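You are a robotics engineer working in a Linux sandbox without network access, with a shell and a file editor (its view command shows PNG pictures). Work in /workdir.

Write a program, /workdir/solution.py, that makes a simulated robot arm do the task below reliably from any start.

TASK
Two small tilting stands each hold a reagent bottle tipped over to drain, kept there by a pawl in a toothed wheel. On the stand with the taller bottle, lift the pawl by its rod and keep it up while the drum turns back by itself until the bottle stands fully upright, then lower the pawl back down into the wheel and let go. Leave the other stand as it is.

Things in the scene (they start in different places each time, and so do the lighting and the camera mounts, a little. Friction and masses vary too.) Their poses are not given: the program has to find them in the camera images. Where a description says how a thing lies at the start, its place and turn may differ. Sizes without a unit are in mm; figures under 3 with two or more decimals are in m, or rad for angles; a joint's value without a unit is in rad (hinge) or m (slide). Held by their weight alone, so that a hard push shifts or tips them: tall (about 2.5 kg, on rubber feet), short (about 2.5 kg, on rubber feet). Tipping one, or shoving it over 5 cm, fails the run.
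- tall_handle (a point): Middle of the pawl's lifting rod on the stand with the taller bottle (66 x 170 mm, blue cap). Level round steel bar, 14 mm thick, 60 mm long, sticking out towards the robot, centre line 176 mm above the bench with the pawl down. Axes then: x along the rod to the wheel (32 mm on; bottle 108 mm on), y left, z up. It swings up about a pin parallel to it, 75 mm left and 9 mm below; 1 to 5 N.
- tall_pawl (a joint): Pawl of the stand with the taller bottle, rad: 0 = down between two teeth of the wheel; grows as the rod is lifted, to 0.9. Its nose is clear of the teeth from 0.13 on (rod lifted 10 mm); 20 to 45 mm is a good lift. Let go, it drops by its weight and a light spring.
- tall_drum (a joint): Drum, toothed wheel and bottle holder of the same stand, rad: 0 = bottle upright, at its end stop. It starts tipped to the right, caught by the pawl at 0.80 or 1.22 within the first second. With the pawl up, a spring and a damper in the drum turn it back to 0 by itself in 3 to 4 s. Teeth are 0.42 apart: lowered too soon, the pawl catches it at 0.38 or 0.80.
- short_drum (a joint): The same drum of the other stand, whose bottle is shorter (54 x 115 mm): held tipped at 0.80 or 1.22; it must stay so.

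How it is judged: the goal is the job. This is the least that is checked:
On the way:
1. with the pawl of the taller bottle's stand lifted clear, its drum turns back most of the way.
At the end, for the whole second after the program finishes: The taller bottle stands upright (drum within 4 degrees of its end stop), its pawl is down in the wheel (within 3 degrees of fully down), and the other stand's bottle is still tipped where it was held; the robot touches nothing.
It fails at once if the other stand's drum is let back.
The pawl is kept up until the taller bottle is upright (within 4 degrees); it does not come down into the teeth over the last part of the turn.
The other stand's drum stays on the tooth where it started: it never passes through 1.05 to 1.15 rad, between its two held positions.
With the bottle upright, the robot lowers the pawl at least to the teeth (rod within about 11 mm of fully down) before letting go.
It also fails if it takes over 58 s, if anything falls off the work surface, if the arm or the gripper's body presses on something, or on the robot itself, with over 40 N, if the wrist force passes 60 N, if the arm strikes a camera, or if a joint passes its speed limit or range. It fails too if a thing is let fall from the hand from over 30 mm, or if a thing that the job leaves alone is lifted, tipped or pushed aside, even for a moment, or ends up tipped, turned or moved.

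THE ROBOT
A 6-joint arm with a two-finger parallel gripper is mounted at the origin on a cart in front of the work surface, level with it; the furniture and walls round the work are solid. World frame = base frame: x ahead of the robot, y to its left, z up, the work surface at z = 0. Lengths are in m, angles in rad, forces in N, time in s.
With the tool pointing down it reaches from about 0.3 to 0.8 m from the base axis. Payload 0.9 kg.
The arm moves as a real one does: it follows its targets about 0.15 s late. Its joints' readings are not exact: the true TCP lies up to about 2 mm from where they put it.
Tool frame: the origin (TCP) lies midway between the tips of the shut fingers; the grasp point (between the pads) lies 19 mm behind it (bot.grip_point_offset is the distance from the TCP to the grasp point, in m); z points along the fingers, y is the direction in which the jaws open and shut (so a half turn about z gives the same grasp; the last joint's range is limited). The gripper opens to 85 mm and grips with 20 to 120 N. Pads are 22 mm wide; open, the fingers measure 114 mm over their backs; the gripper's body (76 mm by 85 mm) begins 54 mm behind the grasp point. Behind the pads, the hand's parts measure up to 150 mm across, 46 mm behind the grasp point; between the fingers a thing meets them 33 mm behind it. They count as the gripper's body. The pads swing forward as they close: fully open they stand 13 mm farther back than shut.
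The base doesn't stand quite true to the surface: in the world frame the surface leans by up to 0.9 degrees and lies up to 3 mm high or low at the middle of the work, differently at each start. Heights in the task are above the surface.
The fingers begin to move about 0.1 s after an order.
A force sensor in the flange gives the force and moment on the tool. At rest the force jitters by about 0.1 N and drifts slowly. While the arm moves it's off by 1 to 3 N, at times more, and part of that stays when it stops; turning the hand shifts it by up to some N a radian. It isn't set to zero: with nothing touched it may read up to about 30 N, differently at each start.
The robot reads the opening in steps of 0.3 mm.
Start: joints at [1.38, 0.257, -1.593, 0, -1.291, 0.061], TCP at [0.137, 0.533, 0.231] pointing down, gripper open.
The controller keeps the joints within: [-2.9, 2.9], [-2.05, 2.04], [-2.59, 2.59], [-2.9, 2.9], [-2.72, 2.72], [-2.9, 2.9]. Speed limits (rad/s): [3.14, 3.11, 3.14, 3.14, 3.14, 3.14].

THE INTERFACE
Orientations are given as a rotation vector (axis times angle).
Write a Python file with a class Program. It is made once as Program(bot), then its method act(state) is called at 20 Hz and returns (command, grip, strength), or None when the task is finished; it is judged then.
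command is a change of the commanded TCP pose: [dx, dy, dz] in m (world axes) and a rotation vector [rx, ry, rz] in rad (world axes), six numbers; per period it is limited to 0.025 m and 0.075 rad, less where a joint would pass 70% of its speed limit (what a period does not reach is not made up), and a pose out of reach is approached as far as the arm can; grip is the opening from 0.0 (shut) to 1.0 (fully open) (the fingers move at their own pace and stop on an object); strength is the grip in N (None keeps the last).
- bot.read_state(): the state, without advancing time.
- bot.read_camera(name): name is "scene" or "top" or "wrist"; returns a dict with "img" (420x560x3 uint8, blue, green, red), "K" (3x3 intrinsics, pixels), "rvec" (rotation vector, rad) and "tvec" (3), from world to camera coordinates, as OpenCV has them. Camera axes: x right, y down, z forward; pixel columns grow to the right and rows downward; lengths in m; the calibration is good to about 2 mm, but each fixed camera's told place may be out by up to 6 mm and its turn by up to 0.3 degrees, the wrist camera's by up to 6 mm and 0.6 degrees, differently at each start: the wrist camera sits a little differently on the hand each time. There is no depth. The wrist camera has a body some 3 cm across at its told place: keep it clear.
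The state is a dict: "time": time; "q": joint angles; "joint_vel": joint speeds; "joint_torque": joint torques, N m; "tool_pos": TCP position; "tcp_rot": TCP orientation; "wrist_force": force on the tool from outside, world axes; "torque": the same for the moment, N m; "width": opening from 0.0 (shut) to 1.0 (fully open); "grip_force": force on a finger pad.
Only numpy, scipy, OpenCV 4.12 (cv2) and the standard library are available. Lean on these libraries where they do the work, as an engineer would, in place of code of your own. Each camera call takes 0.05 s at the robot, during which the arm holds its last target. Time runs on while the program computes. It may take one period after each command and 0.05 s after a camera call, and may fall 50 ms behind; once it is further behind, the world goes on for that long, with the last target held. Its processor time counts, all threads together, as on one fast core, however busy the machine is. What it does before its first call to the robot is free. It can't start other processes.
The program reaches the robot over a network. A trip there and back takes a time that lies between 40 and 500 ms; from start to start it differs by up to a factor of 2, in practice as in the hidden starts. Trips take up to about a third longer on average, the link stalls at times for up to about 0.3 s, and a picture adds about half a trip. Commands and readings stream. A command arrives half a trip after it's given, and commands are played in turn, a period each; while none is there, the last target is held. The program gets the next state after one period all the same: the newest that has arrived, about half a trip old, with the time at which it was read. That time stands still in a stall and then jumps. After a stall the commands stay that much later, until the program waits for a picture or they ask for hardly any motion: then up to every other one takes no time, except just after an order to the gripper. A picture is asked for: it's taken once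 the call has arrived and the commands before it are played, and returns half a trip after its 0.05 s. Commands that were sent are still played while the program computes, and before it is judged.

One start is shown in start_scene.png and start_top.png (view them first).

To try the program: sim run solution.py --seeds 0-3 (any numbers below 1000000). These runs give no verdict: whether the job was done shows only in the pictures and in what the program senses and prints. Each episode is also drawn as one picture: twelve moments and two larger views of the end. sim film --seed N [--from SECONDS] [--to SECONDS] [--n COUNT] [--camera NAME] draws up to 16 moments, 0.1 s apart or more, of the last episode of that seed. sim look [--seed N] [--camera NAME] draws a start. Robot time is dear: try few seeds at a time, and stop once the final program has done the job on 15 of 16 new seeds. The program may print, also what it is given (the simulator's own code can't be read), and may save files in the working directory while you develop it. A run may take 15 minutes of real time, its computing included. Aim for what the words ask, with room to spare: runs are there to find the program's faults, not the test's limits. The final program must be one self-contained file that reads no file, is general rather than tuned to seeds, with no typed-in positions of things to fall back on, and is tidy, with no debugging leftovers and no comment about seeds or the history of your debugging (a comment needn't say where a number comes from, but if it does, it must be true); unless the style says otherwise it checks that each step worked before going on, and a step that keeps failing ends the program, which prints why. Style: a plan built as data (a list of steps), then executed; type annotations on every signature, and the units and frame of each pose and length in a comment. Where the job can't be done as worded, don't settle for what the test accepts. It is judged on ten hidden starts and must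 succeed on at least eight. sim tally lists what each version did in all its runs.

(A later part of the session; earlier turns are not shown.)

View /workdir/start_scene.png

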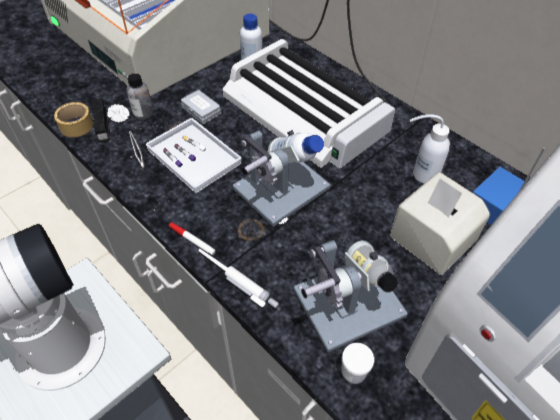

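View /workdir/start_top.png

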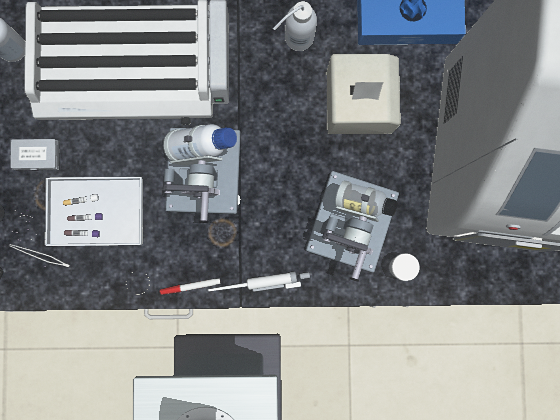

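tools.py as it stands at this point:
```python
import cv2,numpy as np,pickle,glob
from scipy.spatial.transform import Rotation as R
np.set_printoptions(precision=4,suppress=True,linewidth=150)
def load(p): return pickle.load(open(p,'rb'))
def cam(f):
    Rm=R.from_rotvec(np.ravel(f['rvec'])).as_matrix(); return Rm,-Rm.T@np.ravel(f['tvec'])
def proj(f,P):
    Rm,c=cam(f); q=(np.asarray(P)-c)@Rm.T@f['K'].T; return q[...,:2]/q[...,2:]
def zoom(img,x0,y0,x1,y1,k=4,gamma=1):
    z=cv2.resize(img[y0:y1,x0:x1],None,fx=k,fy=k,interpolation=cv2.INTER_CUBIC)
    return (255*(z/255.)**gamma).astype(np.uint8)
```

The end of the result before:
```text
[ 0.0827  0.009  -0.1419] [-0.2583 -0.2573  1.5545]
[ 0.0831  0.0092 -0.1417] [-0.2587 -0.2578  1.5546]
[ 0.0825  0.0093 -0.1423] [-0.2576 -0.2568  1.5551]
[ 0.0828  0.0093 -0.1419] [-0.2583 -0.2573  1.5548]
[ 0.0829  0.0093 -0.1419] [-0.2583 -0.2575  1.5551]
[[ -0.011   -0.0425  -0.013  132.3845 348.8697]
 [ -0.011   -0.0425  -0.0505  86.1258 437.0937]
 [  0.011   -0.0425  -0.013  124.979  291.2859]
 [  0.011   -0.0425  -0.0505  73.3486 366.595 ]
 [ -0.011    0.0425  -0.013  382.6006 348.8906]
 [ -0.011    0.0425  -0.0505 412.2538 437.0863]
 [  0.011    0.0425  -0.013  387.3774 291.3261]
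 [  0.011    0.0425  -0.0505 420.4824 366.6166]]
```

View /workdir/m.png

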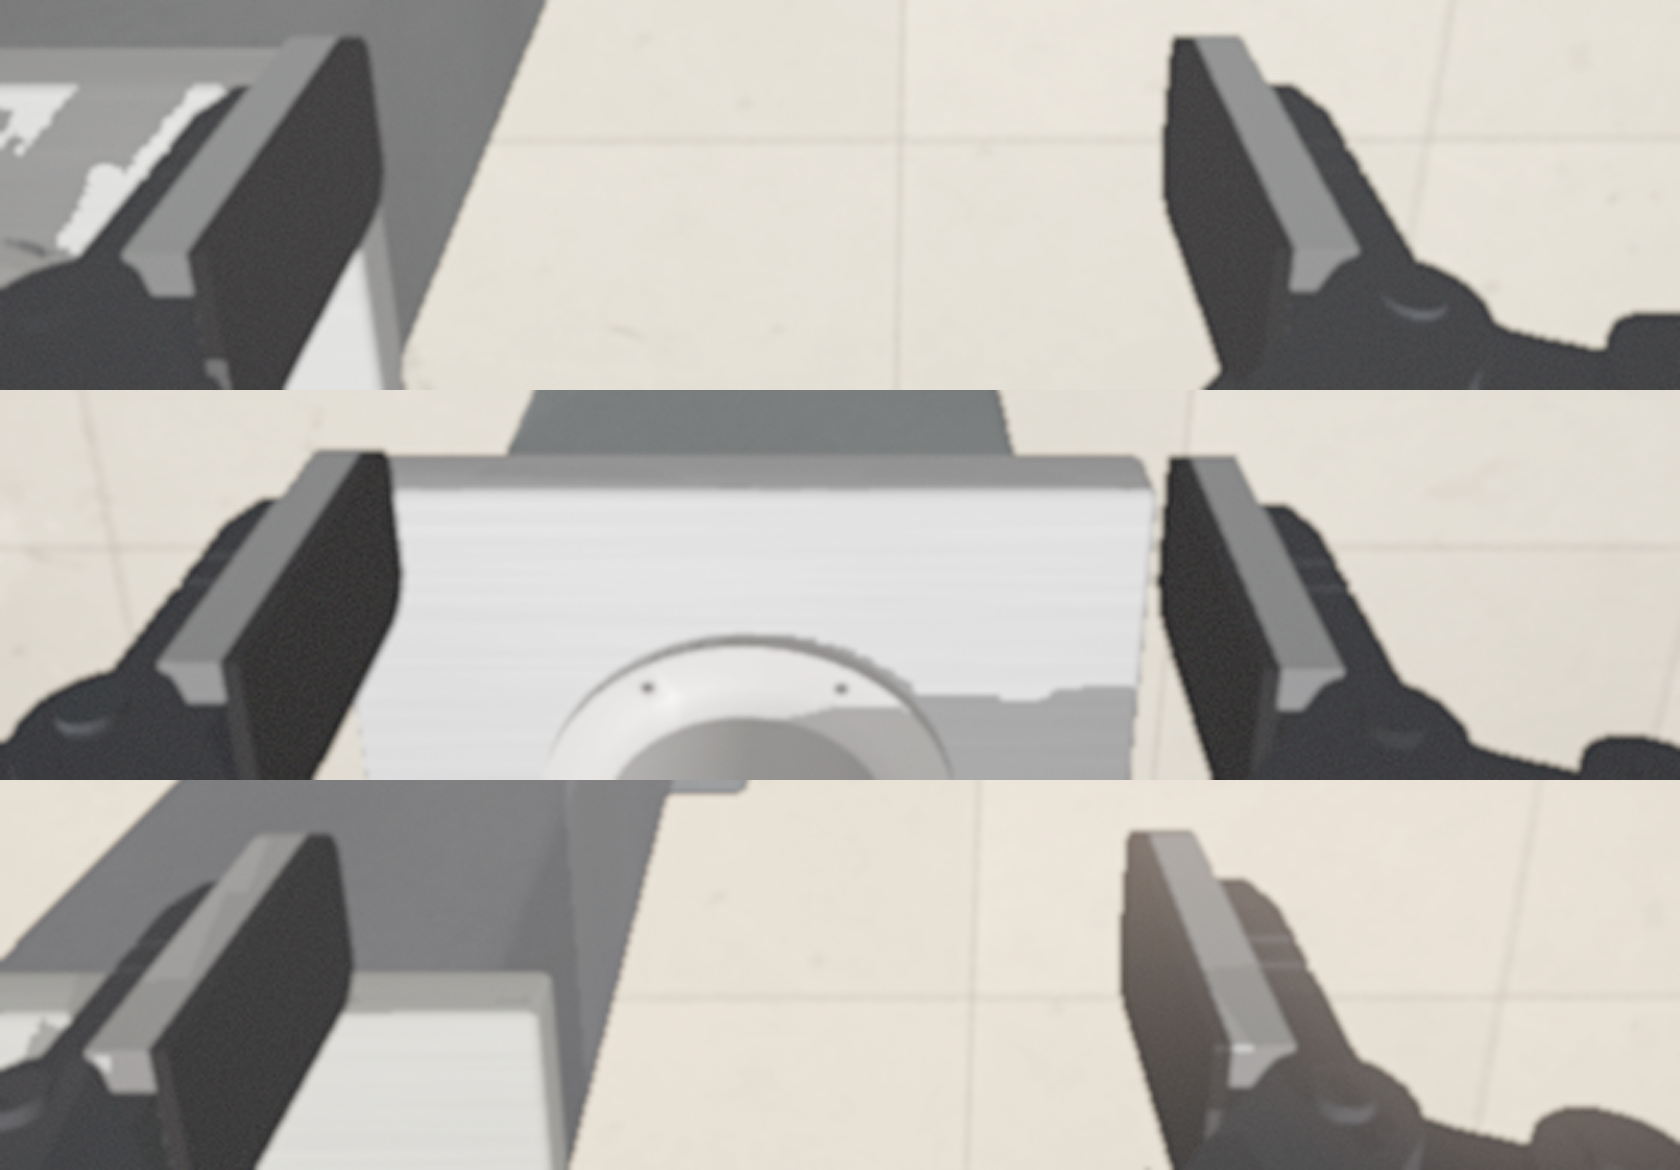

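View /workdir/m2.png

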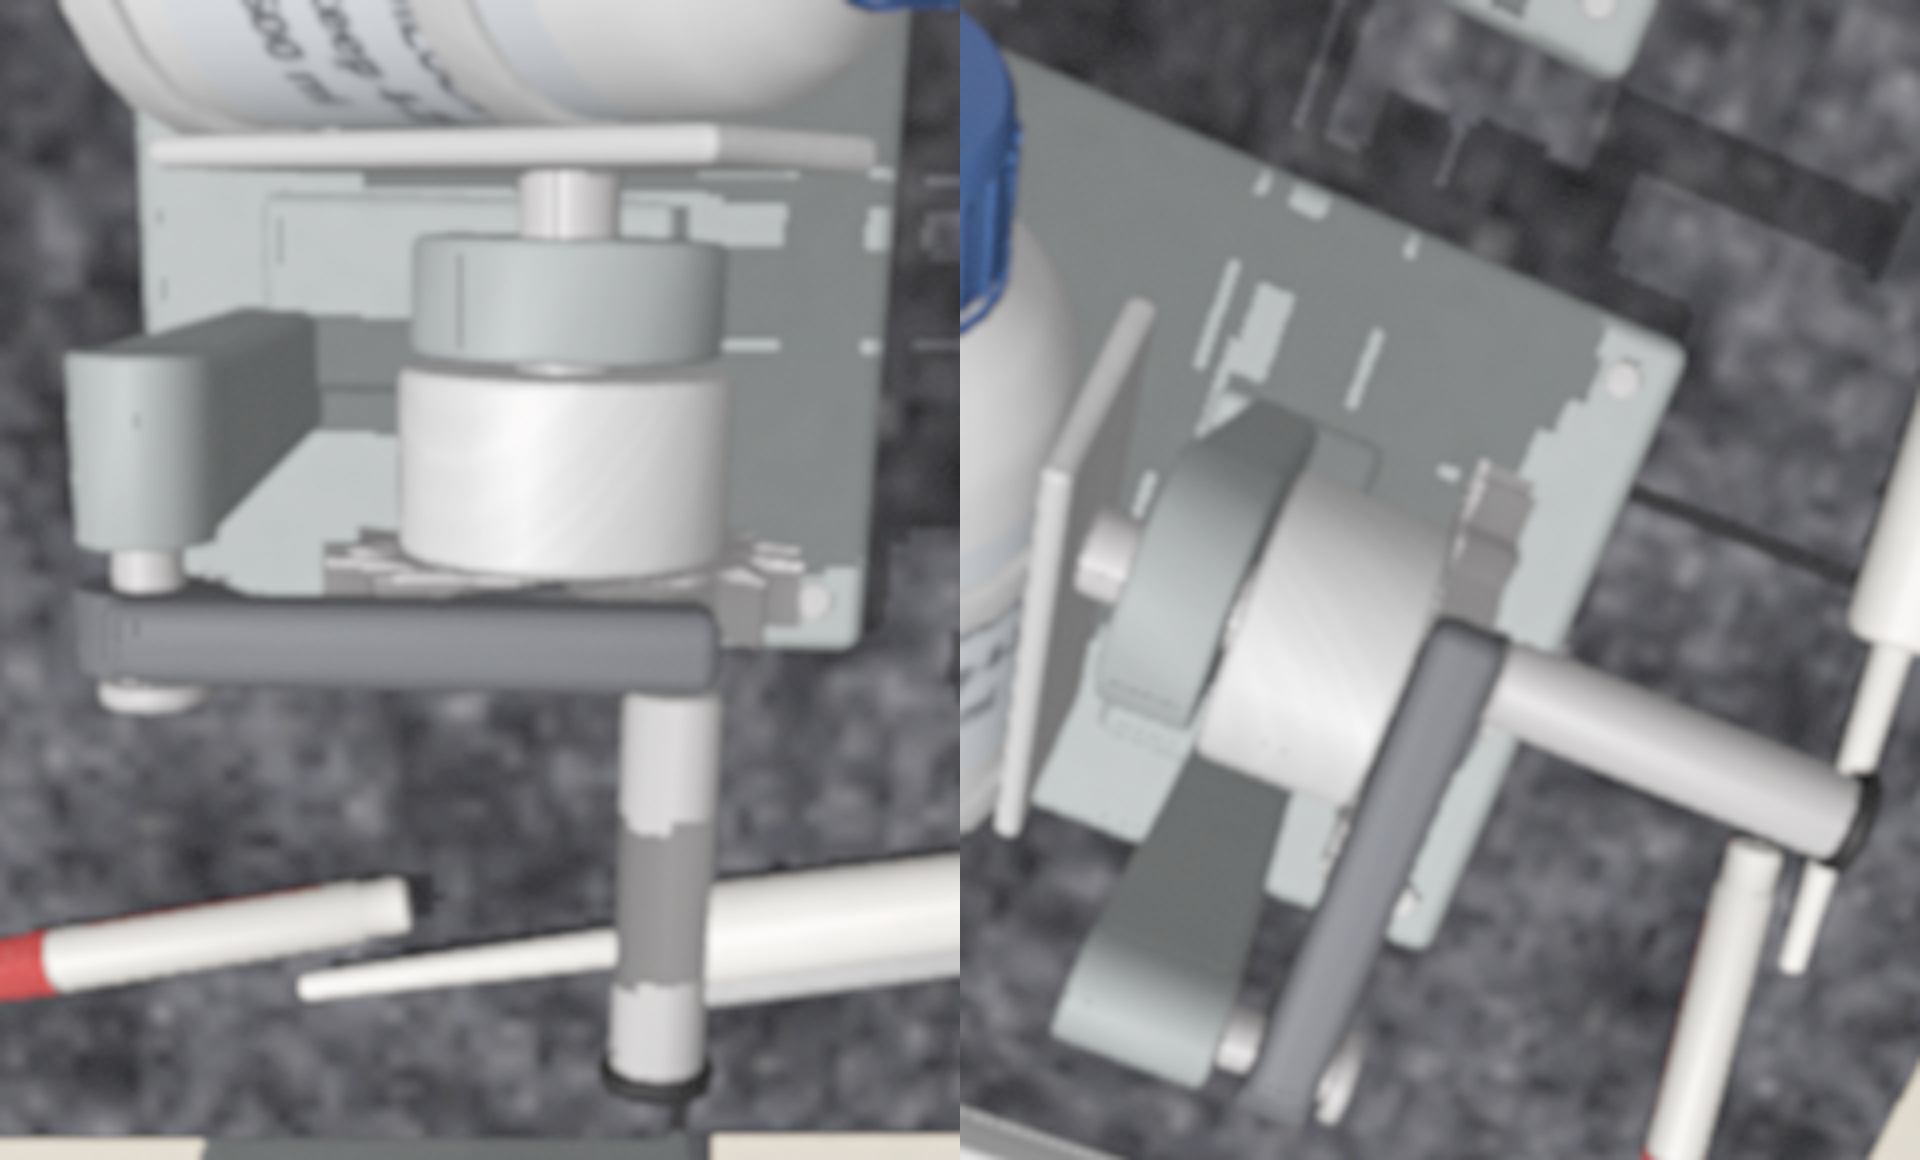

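```bash
cd /workdir; cat >> tools.py <<'E'
def ray(f,uv):
    Rm,c=cam(f); d=Rm.T@np.linalg.solve(f['K'],[*uv,1]); return c,d/np.linalg.norm(d)
def onz(f,uv,z):
    c,d=ray(f,uv); return c+d*(z-c[2])/d[2]
E
python3 -c "
from tools import *
d=load('data/p1_580_-92.pkl'); f=d[4]
U=lambda a,b:((a+.5)/4-.5+150,(b+.5)/4-.5)
e=onz(f,U(657,1082),.183); s=onz(f,U(670,695),.183); print(e,s)
o=onz(f,U(657,1082),.183)+[.028,0,0]; o[2]=.176
for n,uv,z in [('armfront',(650,693),.184),('armback',(650,605),.184),('armright',(720,650),.18),('armleft',(82,640),.167),('armfrontL',(200,682),.175),('drumL',(400,460),.12),('drumR',(730,460),.12),('drumback',(565,375),.148),('drumfront',(565,575),.148),('bearL',(415,300),.12),('bearR',(725,300),.12),('bearback',(565,238),.146),('postL',(72,450),.167),('postback',(140,355),.177),('postfront',(140,548),.177),('plateFR',(860,648),.012),('plateR',(905,30),.012),('plateL',(138,130),.012)]:
  print(n,(onz(f,U(*uv),z)-o)*1000)
f=d[3]
for uv in [(188,55),(368,57)]: print((onz(f,uv,.012)-o)*1000)
print(o)
f=d[0]; cv2.imwrite('m.png',zoom(f['img'],170,140,330,270,8))
"
```

```text
[ 0.4059 -0.0586  0.183 ] [ 0.4646 -0.0592  0.183 ]
armfront [31.2529  2.2361  8.    ]
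armback [43.4029  2.4707  8.    ]
armright [36.3501 -7.5482  4.    ]
armleft [34.9525 83.6807 -9.    ]
armfrontL [30.6364 65.3987 -1.    ]
drumL [ 55.1974  40.5602 -56.    ]
drumR [ 55.1939 -14.2766 -56.    ]
drumback [ 70.8711  13.5626 -28.    ]
drumfront [ 41.0114  13.4389 -28.    ]
bearL [ 80.6529  37.492  -56.    ]
bearR [ 80.6512 -12.6135 -56.    ]
bearback [ 90.1589  13.6171 -30.    ]
postL [62.0205 82.8619 -9.    ]
postback [75.4903 70.2522  1.    ]
postfront [49.9271 72.0845  1.    ]
plateFR [  -0.4437  -57.2138 -164.    ]
plateR [ 131.3879  -59.1592 -164.    ]
plateL [ 111.8906  102.9604 -164.    ]
[   3.7364  104.5993 -164.    ]
[   2.0282  -58.4613 -164.    ]
[ 0.4339 -0.0586  0.176 ]
```

```bash
cd /workdir; cat > calib.py <<'E'
from tools import *
from scipy.optimize import minimize
from scipy.ndimage import map_coordinates
M=dict(rod_end=-28,arm_f=30,arm_b=42,arm_z=8,drum_y=13.5,drum_z=-56,drum_r=27.5,drum_f=41,drum_b=71,bear_r=25,bear_b=90,post_r=9,post_f=50,post_b=75,pl_f=0,pl_r=-58,pl_l=104,pl_z=-164)
def model(m,eye):
    P=[];N=[];S=[]
    def line(a,b,n,s,k): P.extend(np.linspace(a,b,k));N.extend([n]*k);S.extend([s]*k)
    def sides(y,z,r,x0,x1,s,k):
        v=eye[1:]*1000-[y,z]; a=np.arctan2(v[1],v[0])
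        for t in (a+np.arccos(r/np.hypot(*v)),a-np.arccos(r/np.hypot(*v))):
            n=np.array([0,np.cos(t),np.sin(t)]); line([x0,y,z]+r*n,[x1,y,z]+r*n,n,s,k)
    def rim(y,z,r,x,nx,s,k):
        for t in np.linspace(-.7,.7,k): P.append([x,y+r*np.sin(t),z+r*np.cos(t)]);N.append([nx,0,0]);S.append(s)
    sides(0,0,7,-24,22,0,20); rim(0,0,7,m['rod_end'],-1,1,5)
    line([m['arm_f'],-3,m['arm_z']],[m['arm_f'],65,m['arm_z']-8],[-1,0,0],0,16)
    line([m['arm_b'],-3,m['arm_z']],[m['arm_b'],65,m['arm_z']-8],[1,0,0],0,16)
    sides(m['drum_y'],m['drum_z'],m['drum_r'],48,66,0,8); rim(m['drum_y'],m['drum_z'],m['drum_r'],m['drum_b'],1,1,10)
    sides(m['drum_y'],m['drum_z'],m['bear_r'],74,86,0,5); rim(m['drum_y'],m['drum_z'],m['bear_r'],m['bear_b'],1,0,10)
    sides(75,-9,m['post_r'],52,70,0,6);rim(75,-9,m['post_r'],m['post_f'],-1,0,5);rim(75,-9,m['post_r'],m['post_b'],1,0,5)
    z=m['pl_z']
    line([m['pl_f'],-50,z],[m['pl_f'],95,z],[-1,0,0],1,16)
    line([10,m['pl_r'],z],[120,m['pl_r'],z],[0,-1,0],1,12)
    line([10,m['pl_l'],z],[120,m['pl_l'],z],[0,1,0],1,12)
    return np.array(P,float)/1000,np.array(N,float),np.array(S)
def shifted(f,e):
    g=dict(f); Rm,c=cam(f); T=R.from_rotvec(f['st']['tcp_rot'])
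    c=c+T.apply(e[:3]/1000); Rm=R.from_rotvec(e[3:]/300).as_matrix()@Rm
    g['rvec']=R.from_matrix(Rm).as_rotvec(); g['tvec']=-Rm@c; return g
def pts(f,p,m):
    r=R.from_euler('z',p[3]/100); o=p[:3]/1000
    P,N,S=model(m,r.inv().apply(cam(f)[1]-o)); return r.apply(P)+o,r.apply(N),S
def score(f,p,m,sig):
    P,N,S=pts(f,p,m); a=proj(f,P); n=proj(f,P+N*1e-3)-a; n*=sig/np.linalg.norm(n,axis=1,keepdims=True)
    I=f['b'][sig]; g=lambda u:map_coordinates(I,u.T[::-1],order=1,mode='nearest')
    d=g(a-n)-g(a+n); d=np.where(S==0,abs(d),d*S); return np.mean(d/(abs(d)+30))
def cost(d,v,m,sig):
    return -sum(score(shifted(f,v[4:]),v[:4],m,sig) for f in d)+2e-4*np.sum(v[4:]**2)+4e-4*(v[2]-176)**2
D=[load(p) for p in sorted(glob.glob('data/p1*'))]
V=[]
for d,uv in zip(D,[((266,246),(277,172)),((309,267),(311,195)),((315,262),(312,190))]):
    for f in d: f['b']={s:cv2.GaussianBlur(f['img'].mean(2),(0,0),s) for s in (4,2,1)}
    e,s=[onz(d[2],u,.183) for u in uv]; a=np.arctan2(*(s-e)[1::-1])
    V.append(np.r_[e[0]*1000+28*np.cos(a),e[1]*1000+28*np.sin(a),176,a*100,np.zeros(6)])
def opt(fn,x):
    return minimize(fn,x,method='L-BFGS-B',options=dict(eps=.15,maxiter=30)).x
for sig in (4,2,1,1):
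    for i,d in enumerate(D): V[i]=opt(lambda v:100*cost(d[2:],v,M,sig),V[i]); print(sig,V[i],cost(d[2:],V[i],M,sig))
    if sig<4:
        x=opt(lambda x:100*sum(cost(d[2:],v,dict(zip(M,x)),sig) for d,v in zip(D,V)),list(M.values())); M=dict(zip(M,x)); print({k:round(float(v),1) for k,v in M.items()})
pickle.dump((M,V),open('data/calib.pk','wb'))
rows=[]
for d,v in zip(D,V):
    r=[]
    for f in (d[2],d[5],d[6]):
        g=shifted(f,v[4:]); im=zoom(f['img'],100,0,450,300,2,.7)
        for u in proj(g,pts(g,v[:4],M)[0]): cv2.circle(im,(int((u[0]-100)*2+1),int(u[1]*2+1)),1,(0,0,255),-1)
        r.append(im)
    rows.append(np.hstack(r))
cv2.imwrite('m.png',np.vstack(rows))
E
time python3 calib.py
```

View /workdir/m.png

```text
4 [ 451.705  -347.1072  175.6357  -15.1262    0.5617   -0.5727   -0.3768   -0.1421   -1.6918   -1.67  ] -1.894917307057966
4 [439.3704 -57.1781 174.3983  -0.3644   3.0247  -4.3789  -1.7163  -2.1455  -2.9563  -3.723 ] -2.265953092707817
4 [ 499.3051 -304.2444  175.1547    6.4448    0.994    -0.0556   -0.886    -3.06     -4.5211   -1.8907] -2.202018620425275
2 [ 451.4019 -346.9152  175.1902  -14.8311    0.1518   -1.7397   -0.8486   -0.71     -2.4552   -1.921 ] -1.6939128205764362
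2 [438.9797 -57.418  174.5148  -0.7757   3.2977  -4.6979  -1.6092  -2.6067  -2.9344  -3.6099] -2.0160520947982117
2 [ 498.5676 -303.4849  175.0552    5.5301    0.6505   -0.4699   -0.999    -3.4307   -4.4017   -1.5287] -1.9444111545799243
{'rod_end': -28.3, 'arm_f': 28.2, 'arm_b': 42.0, 'arm_z': -6.1, 'drum_y': 13.8, 'drum_z': -46.3, 'drum_r': 24.8, 'drum_f': 41.0, 'drum_b': 70.1, 'bear_r': 23.9, 'bear_b': 90.9, 'post_r': 8.4, 'post_f': 48.7, 'post_b': 75.0, 'pl_f': 3.2, 'pl_r': -58.8, 'pl_l': 104.1, 'pl_z': -163.2}
1 [ 450.964  -346.8756  175.2598  -14.7716   -0.8847   -2.6452   -0.7903   -1.5425   -3.1708   -2.0103] -1.4785589478276033
1 [438.3418 -57.5805 174.924   -1.3205   2.3619  -5.2751  -1.2162  -2.7502  -3.7533  -2.8256] -1.909648534100495
1 [ 498.384  -303.7832  175.0566    5.2895    0.4027   -0.2712   -1.0008   -3.525    -4.6595   -1.4049] -1.6715283131132643
{'rod_end': -28.2, 'arm_f': 28.3, 'arm_b': 41.8, 'arm_z': -6.0, 'drum_y': 13.8, 'drum_z': -46.2, 'drum_r': 25.7, 'drum_f': 41.0, 'drum_b': 70.4, 'bear_r': 24.4, 'bear_b': 90.8, 'post_r': 8.8, 'post_f': 48.6, 'post_b': 74.9, 'pl_f': 3.7, 'pl_r': -58.7, 'pl_l': 103.8, 'pl_z': -163.2}
1 [ 450.9328 -346.8944  175.2557  -14.7944   -0.981    -2.691    -0.795    -1.5574   -3.2396   -2.009 ] -1.5189427074300486
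1 [438.3418 -57.5805 174.924   -1.3205   2.3619  -5.2751  -1.2162  -2.7502  -3.7533  -2.8256] -1.9283710152760007
1 [ 498.4067 -303.7672  175.0408    5.2486    0.3133   -0.2784   -1.0173   -3.4964   -4.69     -1.3887] -1.678378070648829
{'rod_end': -28.2, 'arm_f': 28.3, 'arm_b': 41.8, 'arm_z': -6.0, 'drum_y': 13.8, 'drum_z': -46.2, 'drum_r': 25.7, 'drum_f': 41.0, 'drum_b': 70.4, 'bear_r': 24.4, 'bear_b': 90.8, 'post_r': 8.8, 'post_f': 48.6, 'post_b': 74.9, 'pl_f': 3.7, 'pl_r': -58.7, 'pl_l': 103.8, 'pl_z': -163.2}

real	1m47.366s
user	2m12.100s
sys	0m1.432s
```

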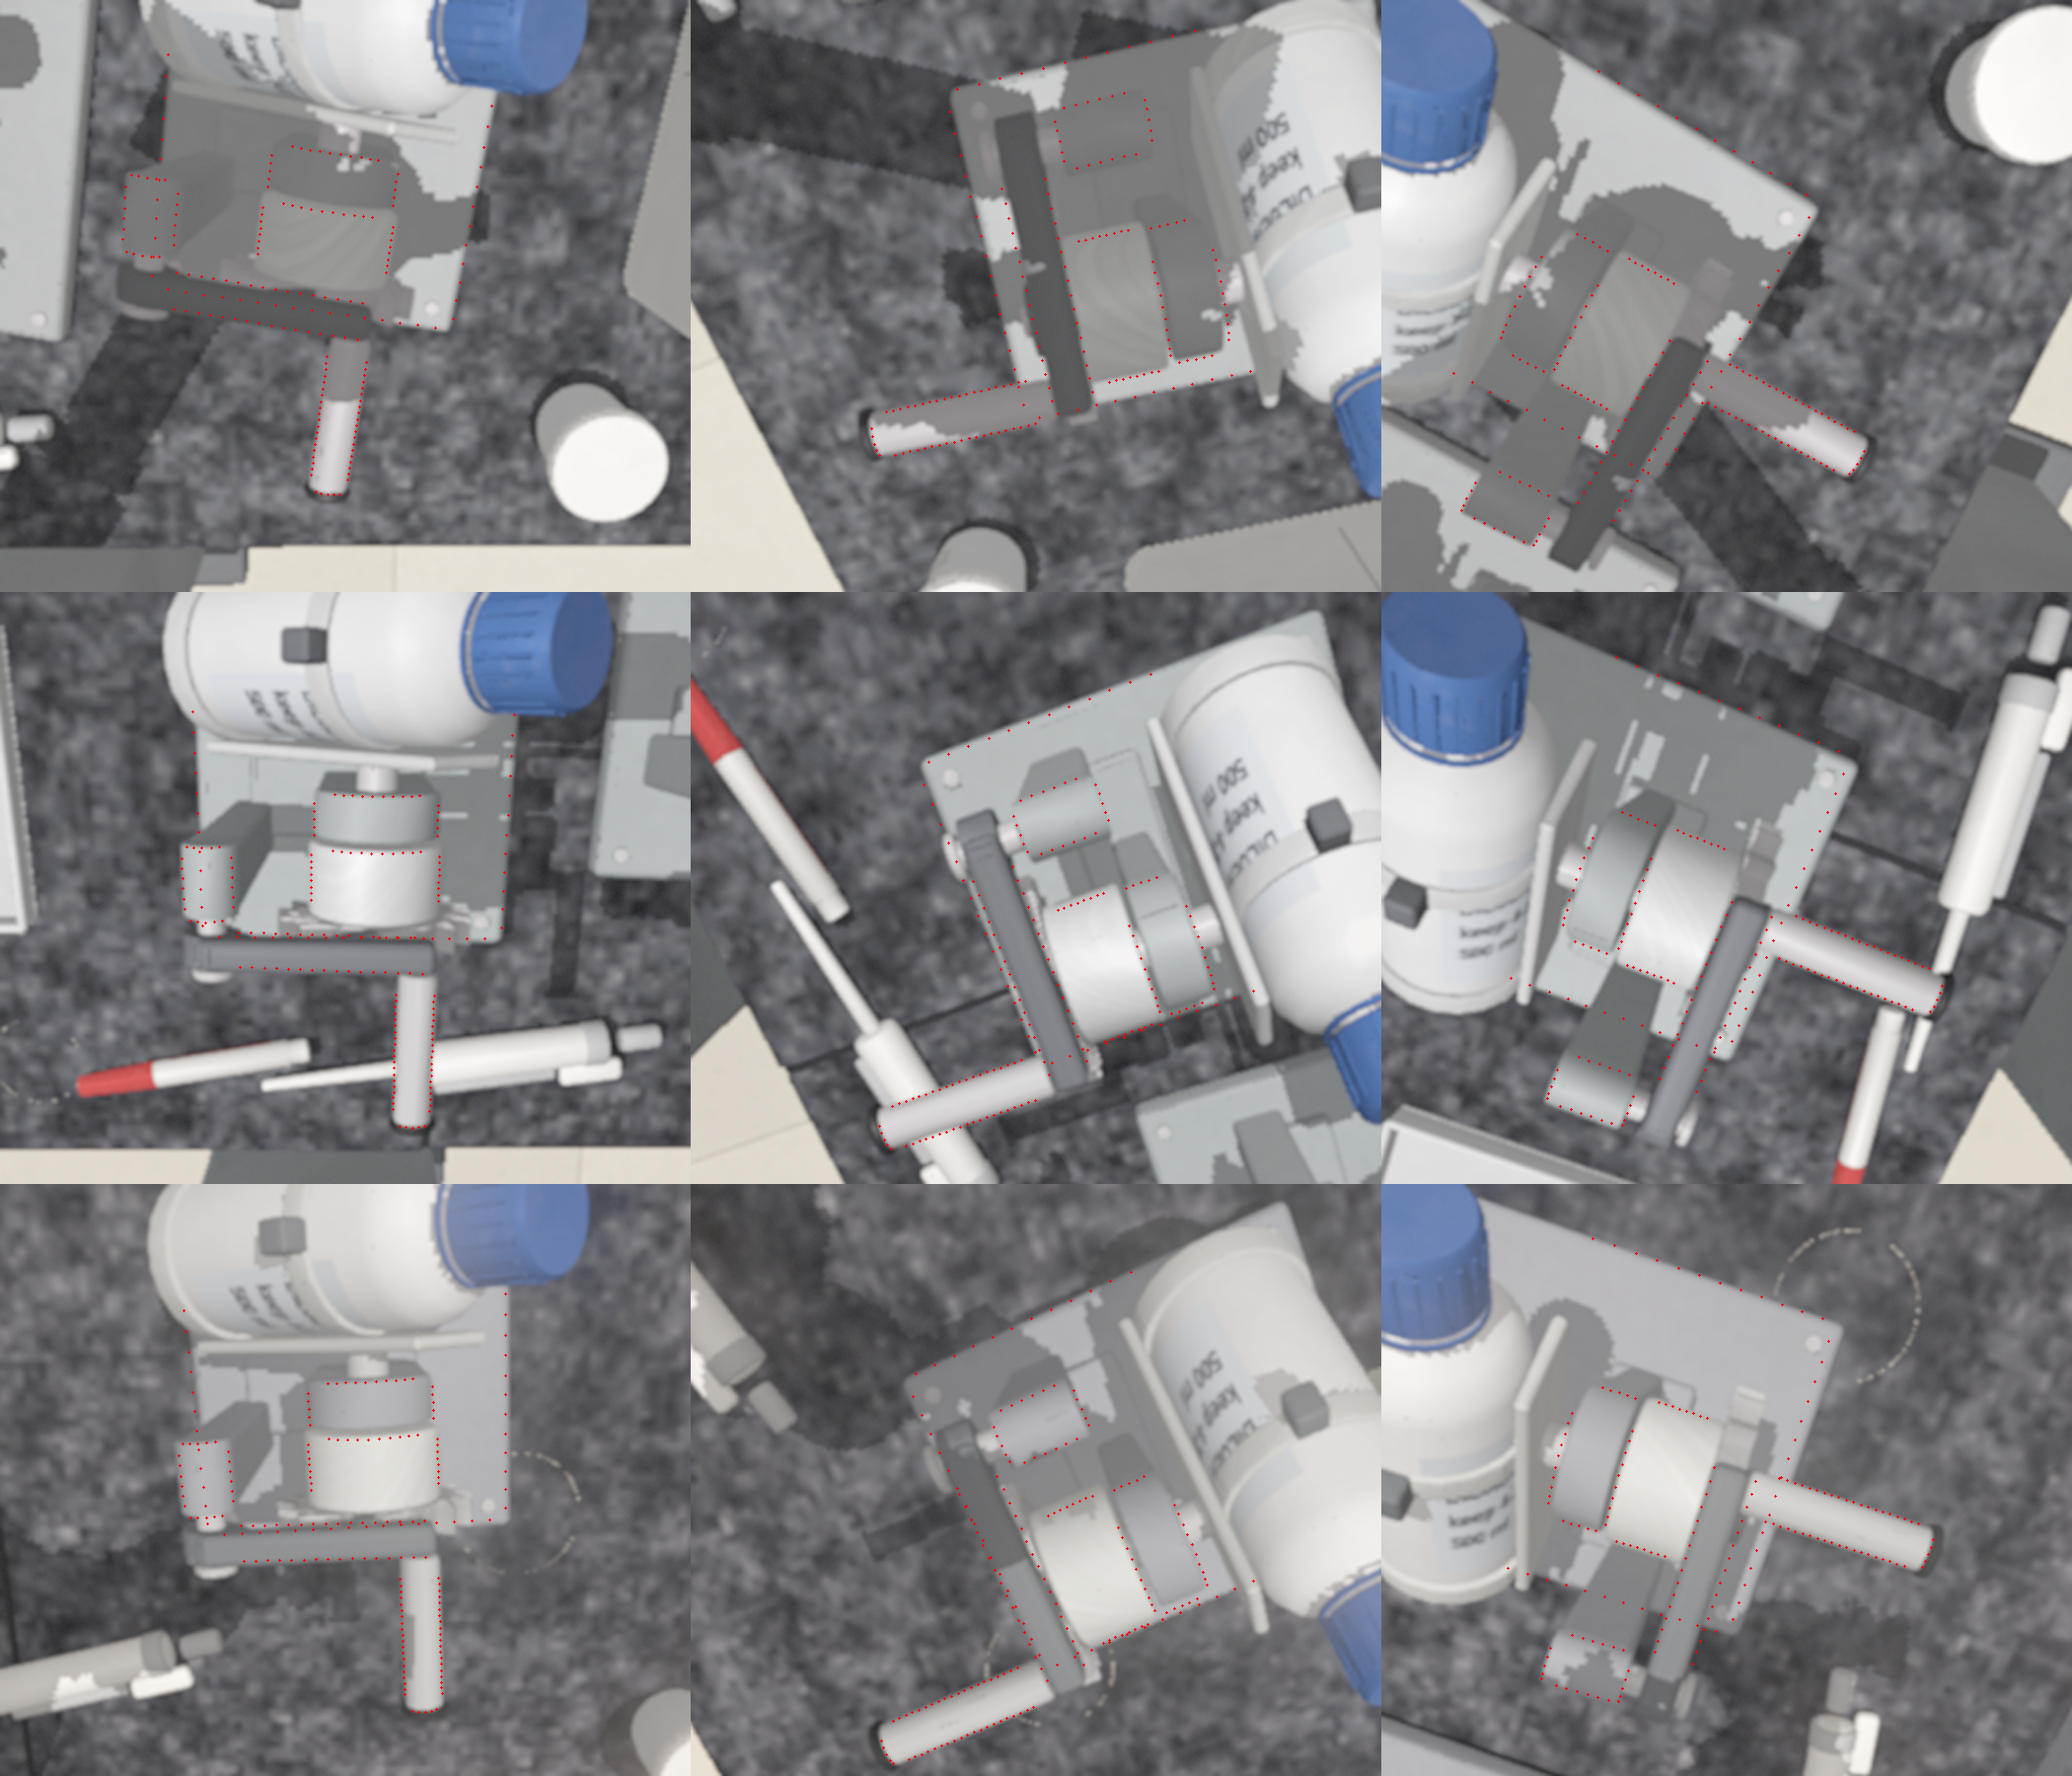

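```bash
cd /workdir; cat > calib2.py <<'E'
from tools import *
import sys
from scipy.optimize import least_squares
from scipy.ndimage import map_coordinates
M,V=pickle.load(open('data/calib.pk','rb'))
M=dict(M); del M['arm_z'],M['drum_f']; M.update(arm_f=31,arm_b=41,arm_zt=8,arm_zb=-6,arm_sl=8,f_tip=-15.5,f_far=-11,f_near=8,f_y=42.5,f_g=45)
def model(m,eye):
    P=[];N=[];S=[]
    def line(a,b,n,s,k): P.extend(np.linspace(a,b,k));N.extend([n]*k);S.extend([s]*k)
    def sides(y,z,r,x0,x1,s,k):
        v=eye[1:]*1000-[y,z]; a=np.arctan2(v[1],v[0])
        for t in (a+np.arccos(r/np.hypot(*v)),a-np.arccos(r/np.hypot(*v))):
            n=np.array([0,np.cos(t),np.sin(t)]); line([x0,y,z]+r*n,[x1,y,z]+r*n,n,s,k)
    def rim(y,z,r,x,nx,s,k):
        for t in np.linspace(-.7,.7,k): P.append([x,y+r*np.sin(t),z+r*np.cos(t)]);N.append([nx,0,0]);S.append(s)
    sides(0,0,7,-24,22,0,20); rim(0,0,7,-30,-1,1,5)
    line([m['arm_f'],-3,m['arm_zt']],[m['arm_f'],65,m['arm_zt']-m['arm_sl']],[-1,0,0],0,16)
    line([m['arm_b'],-3,m['arm_zb']],[m['arm_b'],65,m['arm_zb']-m['arm_sl']],[1,0,0],0,16)
    sides(m['drum_y'],m['drum_z'],m['drum_r'],48,64,0,8); rim(m['drum_y'],m['drum_z'],m['drum_r'],m['drum_b'],1,1,10)
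    sides(m['drum_y'],m['drum_z'],m['bear_r'],74,84,0,5); rim(m['drum_y'],m['drum_z'],m['bear_r'],m['bear_b'],1,0,10)
    sides(75,-9,m['post_r'],52,68,0,6);rim(75,-9,m['post_r'],m['post_f'],-1,0,5);rim(75,-9,m['post_r'],m['post_b'],1,0,5)
    z=m['pl_z']
    line([m['pl_f'],-50,z],[m['pl_f'],95,z],[-1,0,0],1,16)
    line([10,m['pl_r'],z],[120,m['pl_r'],z],[0,-1,0],1,12)
    line([10,m['pl_l'],z],[120,m['pl_l'],z],[0,1,0],1,12)
    return np.array(P,float)/1000,np.array(N,float),np.array(S)
def fing(f,m):
    P=[];D=[]
    for s in (1,-1):
        for a,b in [([-7,s*m['f_y'],m['f_tip']],[6,s*m['f_y'],m['f_tip']]),([m['f_far'],s*m['f_y'],-22],[m['f_far'],s*m['f_y'],-40]),([m['f_near'],s*m['f_g'],-20],[m['f_near'],s*m['f_g'],-45]),([m['f_near'],s*44,m['f_tip']],[m['f_near'],s*49,m['f_tip']])]:
            P.extend(np.linspace(a,b,6));D.extend([np.subtract(b,a)]*6)
    T=R.from_rotvec(f['st']['tcp_rot']); return T.apply(np.array(P)/1000)+f['st']['tool_pos'],T.apply(D)
def shifted(f,e):
    g=dict(f); Rm,c=cam(f); T=R.from_rotvec(f['st']['tcp_rot'])
    c=c+T.apply(e[:3]/1000); Rm=R.from_rotvec(e[3:]/300).as_matrix()@Rm
    g['rvec']=R.from_matrix(Rm).as_rotvec(); g['tvec']=-Rm@c; return g
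def pts(f,p,m):
    r=R.from_euler('z',p[3]/100); o=p[:3]/1000
    P,N,S=model(m,r.inv().apply(cam(f)[1]-o)); return r.apply(P)+o,r.apply(np.cross(N,np.where(abs(N[:,:1])>.5,[0,0,1],np.cross([1,0,0],N))))
def allp(f,v,m):
    g=shifted(f,v[4:]);P,T=pts(g,v[:4],m);Q,U=fing(f,m); return g,np.r_[P,Q],np.r_[T,U]
D=[load(p) for p in sorted(glob.glob('data/p1*'))]
for v in V: v[0]+=2
for k in 'arm_f arm_b drum_b bear_b post_f post_b pl_f'.split(): M[k]-=2
x=np.r_[np.concatenate(V),list(M.values())]; x0=x.copy()
un=lambda x:(x[:30].reshape(3,10),dict(zip(M,x[30:])))
for rng in (7,5,3,3,2):
    V,m=un(x); obs=[]
    for i,d in enumerate(D):
        for f in d[2:]:
            g,P,T=allp(f,V[i],m); a=proj(g,P); t=proj(g,P+T/np.linalg.norm(T,axis=1,keepdims=True)*1e-3)-a; n=t[:,::-1]*[1,-1]; n/=np.linalg.norm(n,axis=1,keepdims=True)
            s=np.arange(-rng-.5,rng+.6,.25); u=a[:,None]+n[:,None]*s[:,None]
            I=map_coordinates(cv2.GaussianBlur(f['img'].mean(2),(0,0),.8),[u[...,1],u[...,0]],order=3,cval=np.nan)
            G=np.nan_to_num(abs(I[:,4:]-I[:,:-4])); k=G.argmax(1); ok=(G.max(1)>5)&(k>0)&(k<G.shape[1]-1)
            obs.append((i,f,a+n*s[2:-2][k][:,None],n,ok))
    def res(x):
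        V,m=un(x); r=[]
        for i,f,u,n,ok in obs:
            g,P,T=allp(f,V[i],m); r.append(((proj(g,P)-u)*n).sum(1)[ok])
        return np.concatenate(r+[V[:,4:7].ravel()/3,V[:,7:].ravel()/1.5,(V[:,2]-176)/2,(x-x0)[30:]/10,[(m['f_y']-42.5)*5]])
    o=least_squares(res,x,loss='soft_l1',f_scale=.5,max_nfev=6); x=o.x; V,m=un(x)
    print(np.median(abs(o.fun)),V,{k:round(float(v),1) for k,v in m.items()},sep='\n')
pickle.dump((m,V),open('data/calib2.pk','wb'))
rows=[]
for d,v in zip(D,V):
    r=[]
    for f in (d[4],d[5]):
        g,P,_=allp(f,v,m); im=zoom(f['img'],60,0,480,420,2,.7)
        for u in proj(g,P): cv2.circle(im,(int((u[0]-60)*2+1),int(u[1]*2+1)),1,(0,0,255),-1)
        r.append(im)
    rows.append(np.vstack(r))
    r=R.from_euler('z',v[3]/100); print('cap',[r.inv().apply(np.array(c)-v[:3]/1000) for c in ([.5802,-.407,.1771],[.58,-.0924,.1722],[.6377,-.3292,.1715])])
cv2.imwrite('m.png',np.hstack(rows))
E
time OMP_NUM_THREADS=1 python3 calib2.py | tail -13
```

View /workdir/m.png

```text
0.5060722318723416
[[ 452.7546 -347.3991  175.1824  -15.0888    1.8335   -0.7152   -0.2228    1.2383   -1.4198    0.2953]
 [ 440.2383  -57.6288  174.8677   -0.931     1.5277   -4.6435    1.5703   -2.6674   -3.0737    1.5558]
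 [ 500.6891 -303.7056  177.6621    5.2763    4.5309    4.3737   -1.7105    1.1038   -0.1133   -0.6407]]
{'rod_end': -28.2, 'arm_f': 27.5, 'arm_b': 40.0, 'drum_y': 14.8, 'drum_z': -48.7, 'drum_r': 26.6, 'drum_b': 68.2, 'bear_r': 24.4, 'bear_b': 88.3, 'post_r': 9.3, 'post_f': 46.4, 'post_b': 72.6, 'pl_f': 1.2, 'pl_r': -55.8, 'pl_l': 102.9, 'pl_z': -154.8, 'arm_zt': 0.5, 'arm_zb': -4.5, 'arm_sl': 3.7, 'f_tip': -15.4, 'f_far': -9.7, 'f_near': 9.9, 'f_y': 43.1, 'f_g': 45.8}
0.4336844163009557
[[ 452.6895 -347.3404  175.0772  -15.0385    1.5642   -0.788    -0.3735    0.9295   -1.4674    0.1747]
 [ 440.2522  -57.6158  174.4004   -0.9499    0.9304   -4.703     1.4211   -3.4667   -3.076     1.4212]
 [ 500.6297 -303.7147  177.8098    5.2886    4.3329    4.2323   -1.8684    0.9754   -0.2543   -0.8162]]
{'rod_end': -28.2, 'arm_f': 27.6, 'arm_b': 40.1, 'drum_y': 14.7, 'drum_z': -49.3, 'drum_r': 26.7, 'drum_b': 68.2, 'bear_r': 24.5, 'bear_b': 88.2, 'post_r': 9.4, 'post_f': 46.5, 'post_b': 72.7, 'pl_f': 1.7, 'pl_r': -55.8, 'pl_l': 102.7, 'pl_z': -154.0, 'arm_zt': 0.7, 'arm_zb': -4.2, 'arm_sl': 3.3, 'f_tip': -16.4, 'f_far': -9.1, 'f_near': 10.4, 'f_y': 42.7, 'f_g': 45.4}
cap [array([ 0.135 , -0.0399,  0.002 ]), array([ 0.0877,  0.2711, -0.0029]), array([ 0.1802,  0.0457, -0.0036])]
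cap [array([ 0.1433, -0.348 ,  0.0027]), array([ 0.1401, -0.0335, -0.0022]), array([ 0.2   , -0.2697, -0.0029])]
cap [array([ 0.074 , -0.1073, -0.0007]), array([ 0.0904,  0.2068, -0.0056]), array([ 0.1355, -0.0327, -0.0063])]

real	0m30.018s
user	0m28.680s
sys	0m1.267s
```

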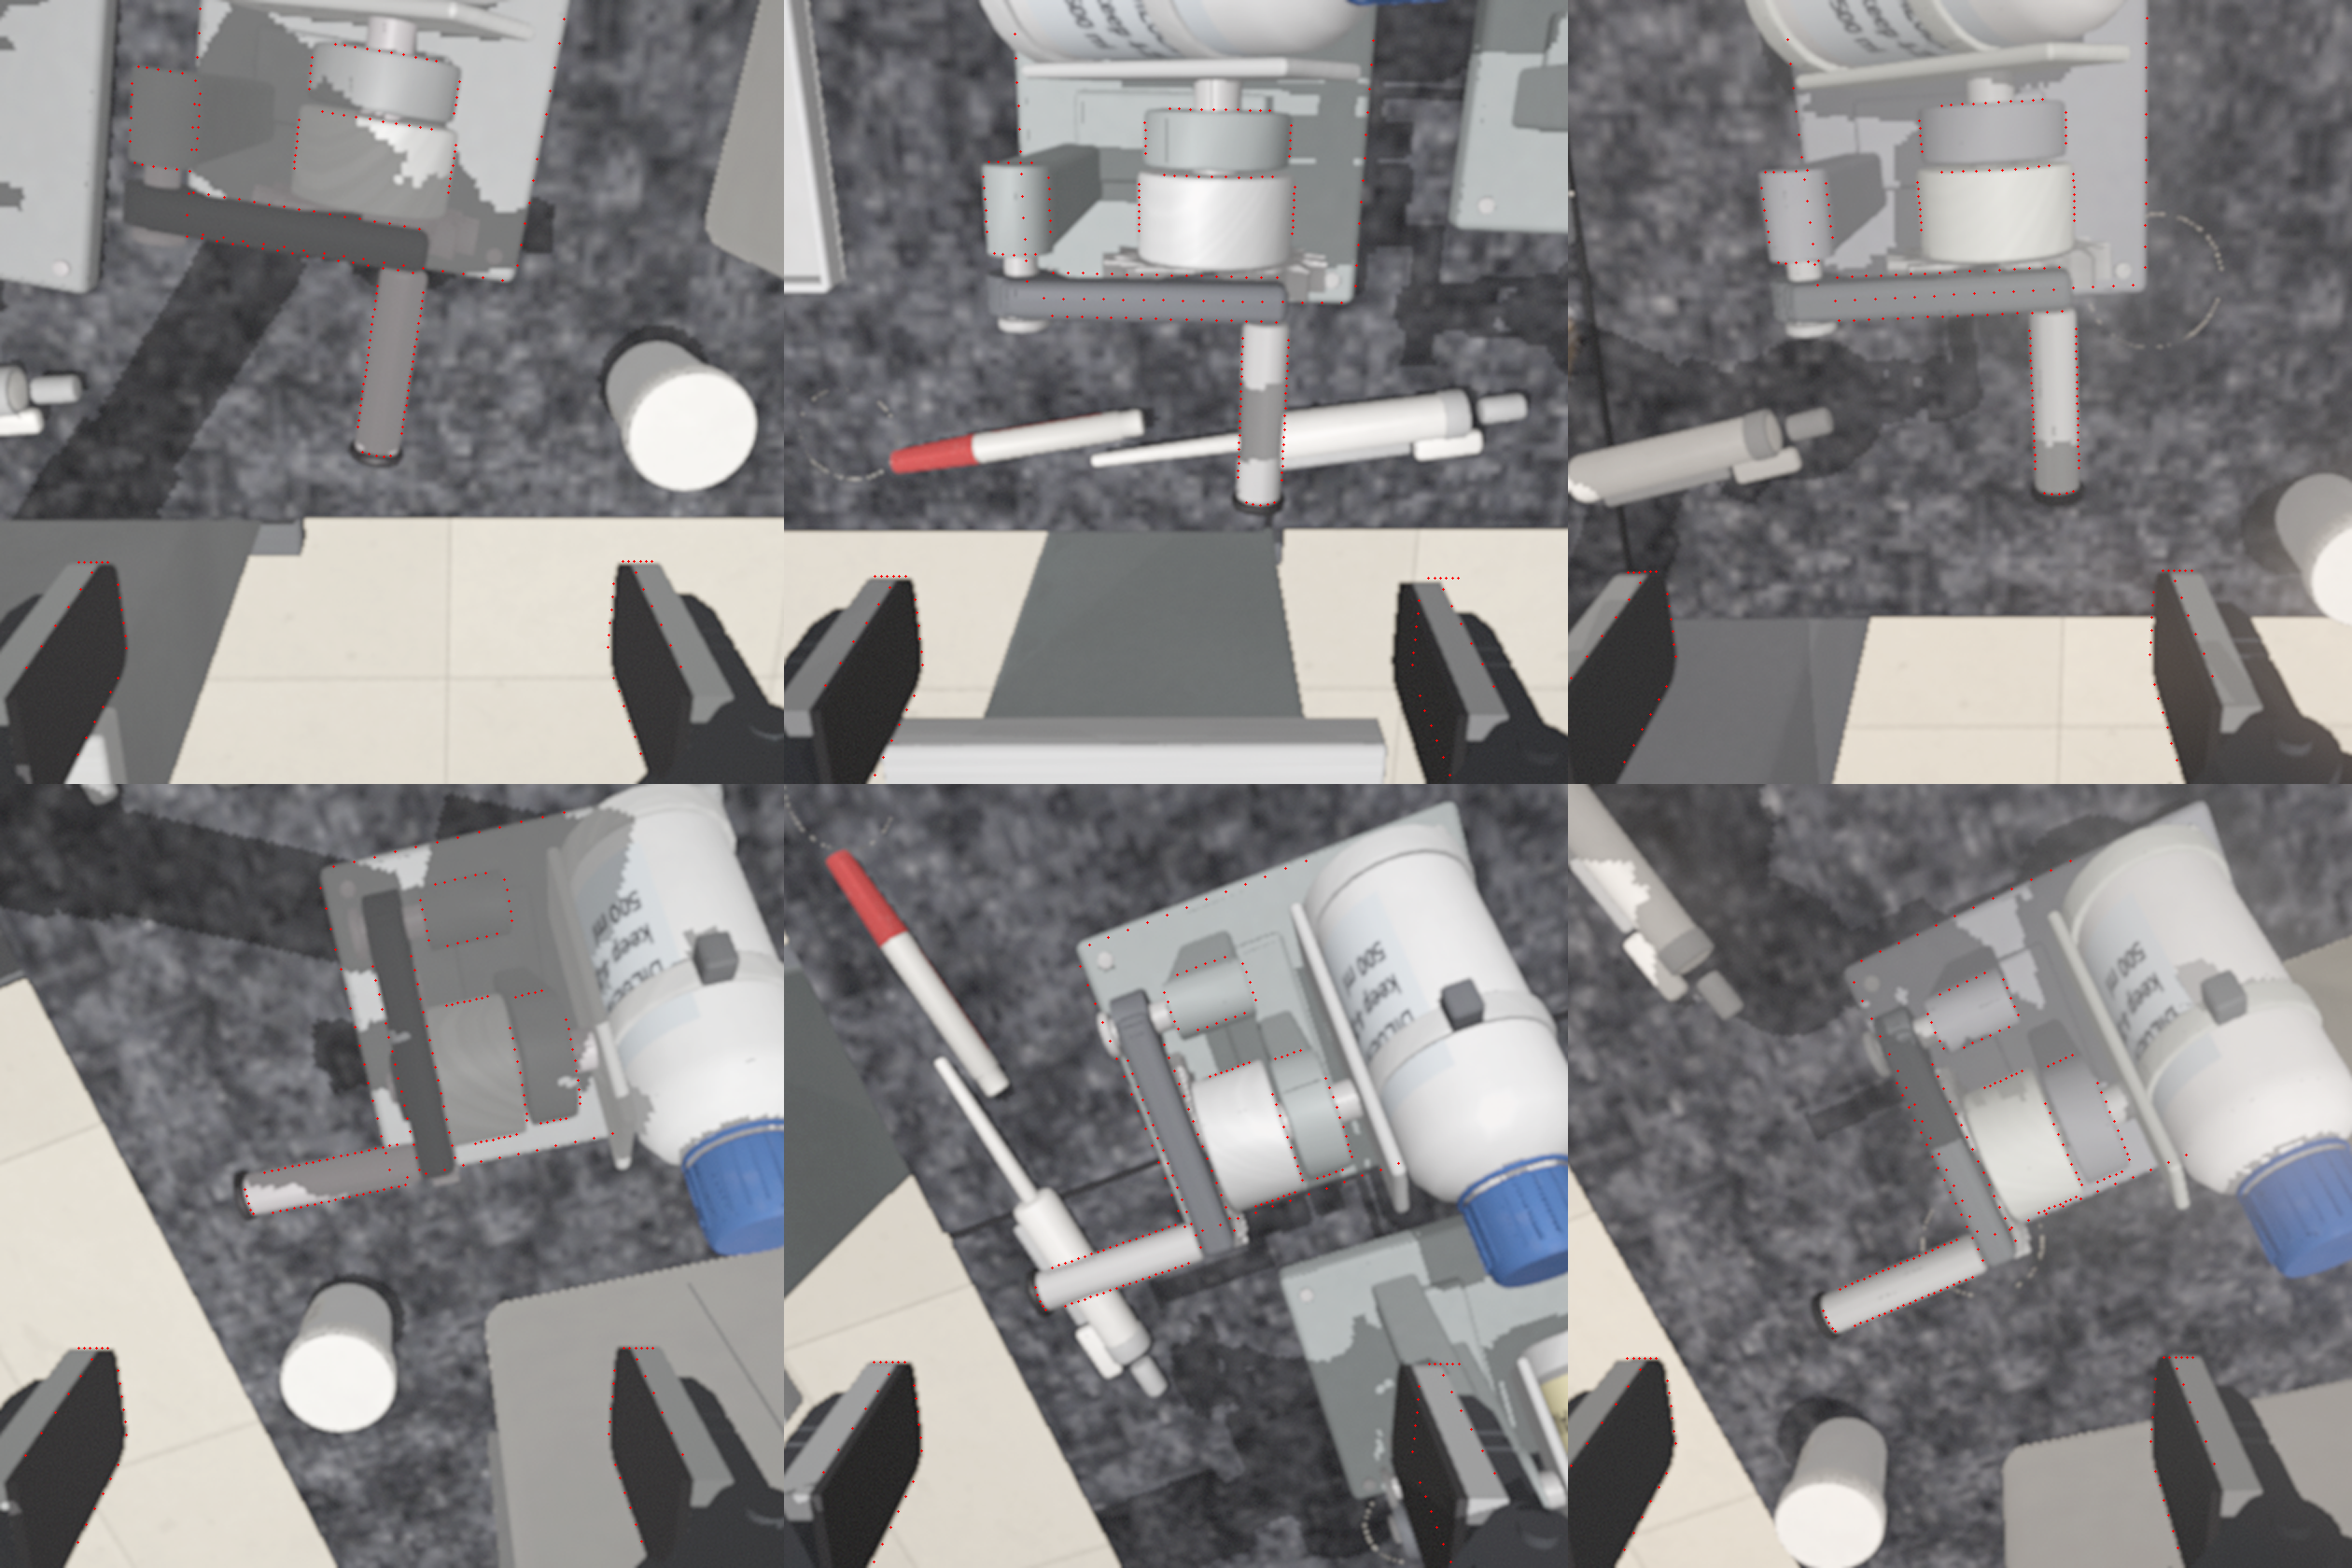

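```bash
cd /workdir; python3 - <<'E'
s=open('calib2.py').read()
s=s.replace("x=np.r_[np.concatenate(V)","M,V=pickle.load(open('data/calib2.pk','rb')); V=np.array(V); V[1,4:]=[3,-1,1.5,0,0,2]; M['f_y']=42.6\nx=np.r_[np.concatenate(V)").replace("pickle.dump((m,V),open('data/calib2.pk'","pickle.dump((m,V),open('data/calib3.pk'").replace("(7,5,3,3,2)","(8,7,5,3,3,2,2)")
open('calib3.py','w').write(s)
E
OMP_NUM_THREADS=1 python3 calib3.py | tail -8;  python3 -c "
import cv2;m=cv2.imread('m.png');cv2.imwrite('m.png',m[:840,840:1680])"
```

View /workdir/m.png

```text
0.4623964155891078
[[ 452.5326 -347.3845  174.1678  -15.0388    0.5045   -0.8255    1.8035    0.4115   -1.4338    0.4144]
 [ 440.7449  -58.1372  176.8658   -0.3683    5.6773   -0.6887   -0.7478    1.1015    0.4419    2.0972]
 [ 500.4152 -303.5786  176.6166    4.9753    3.2057    4.3931    0.212     0.2725    0.0505   -0.9418]]
{'rod_end': -28.2, 'arm_f': 27.7, 'arm_b': 40.1, 'drum_y': 14.7, 'drum_z': -48.1, 'drum_r': 26.6, 'drum_b': 68.1, 'bear_r': 24.2, 'bear_b': 87.9, 'post_r': 9.2, 'post_f': 46.3, 'post_b': 72.4, 'pl_f': 0.4, 'pl_r': -55.0, 'pl_l': 102.8, 'pl_z': -152.6, 'arm_zt': 1.8, 'arm_zb': -2.3, 'arm_sl': 3.8, 'f_tip': -14.5, 'f_far': -9.9, 'f_near': 9.8, 'f_y': 42.7, 'f_g': 45.1}
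cap [array([ 0.1352, -0.0398,  0.0029]), array([ 0.0878,  0.2712, -0.002 ]), array([ 0.1804,  0.0457, -0.0027])]
cap [array([ 0.1407, -0.3483,  0.0002]), array([ 0.1394, -0.0337, -0.0047]), array([ 0.198 , -0.2703, -0.0054])]
cap [array([ 0.0745, -0.1073,  0.0005]), array([ 0.09  ,  0.207 , -0.0044]), array([ 0.1358, -0.0324, -0.0051])]
```

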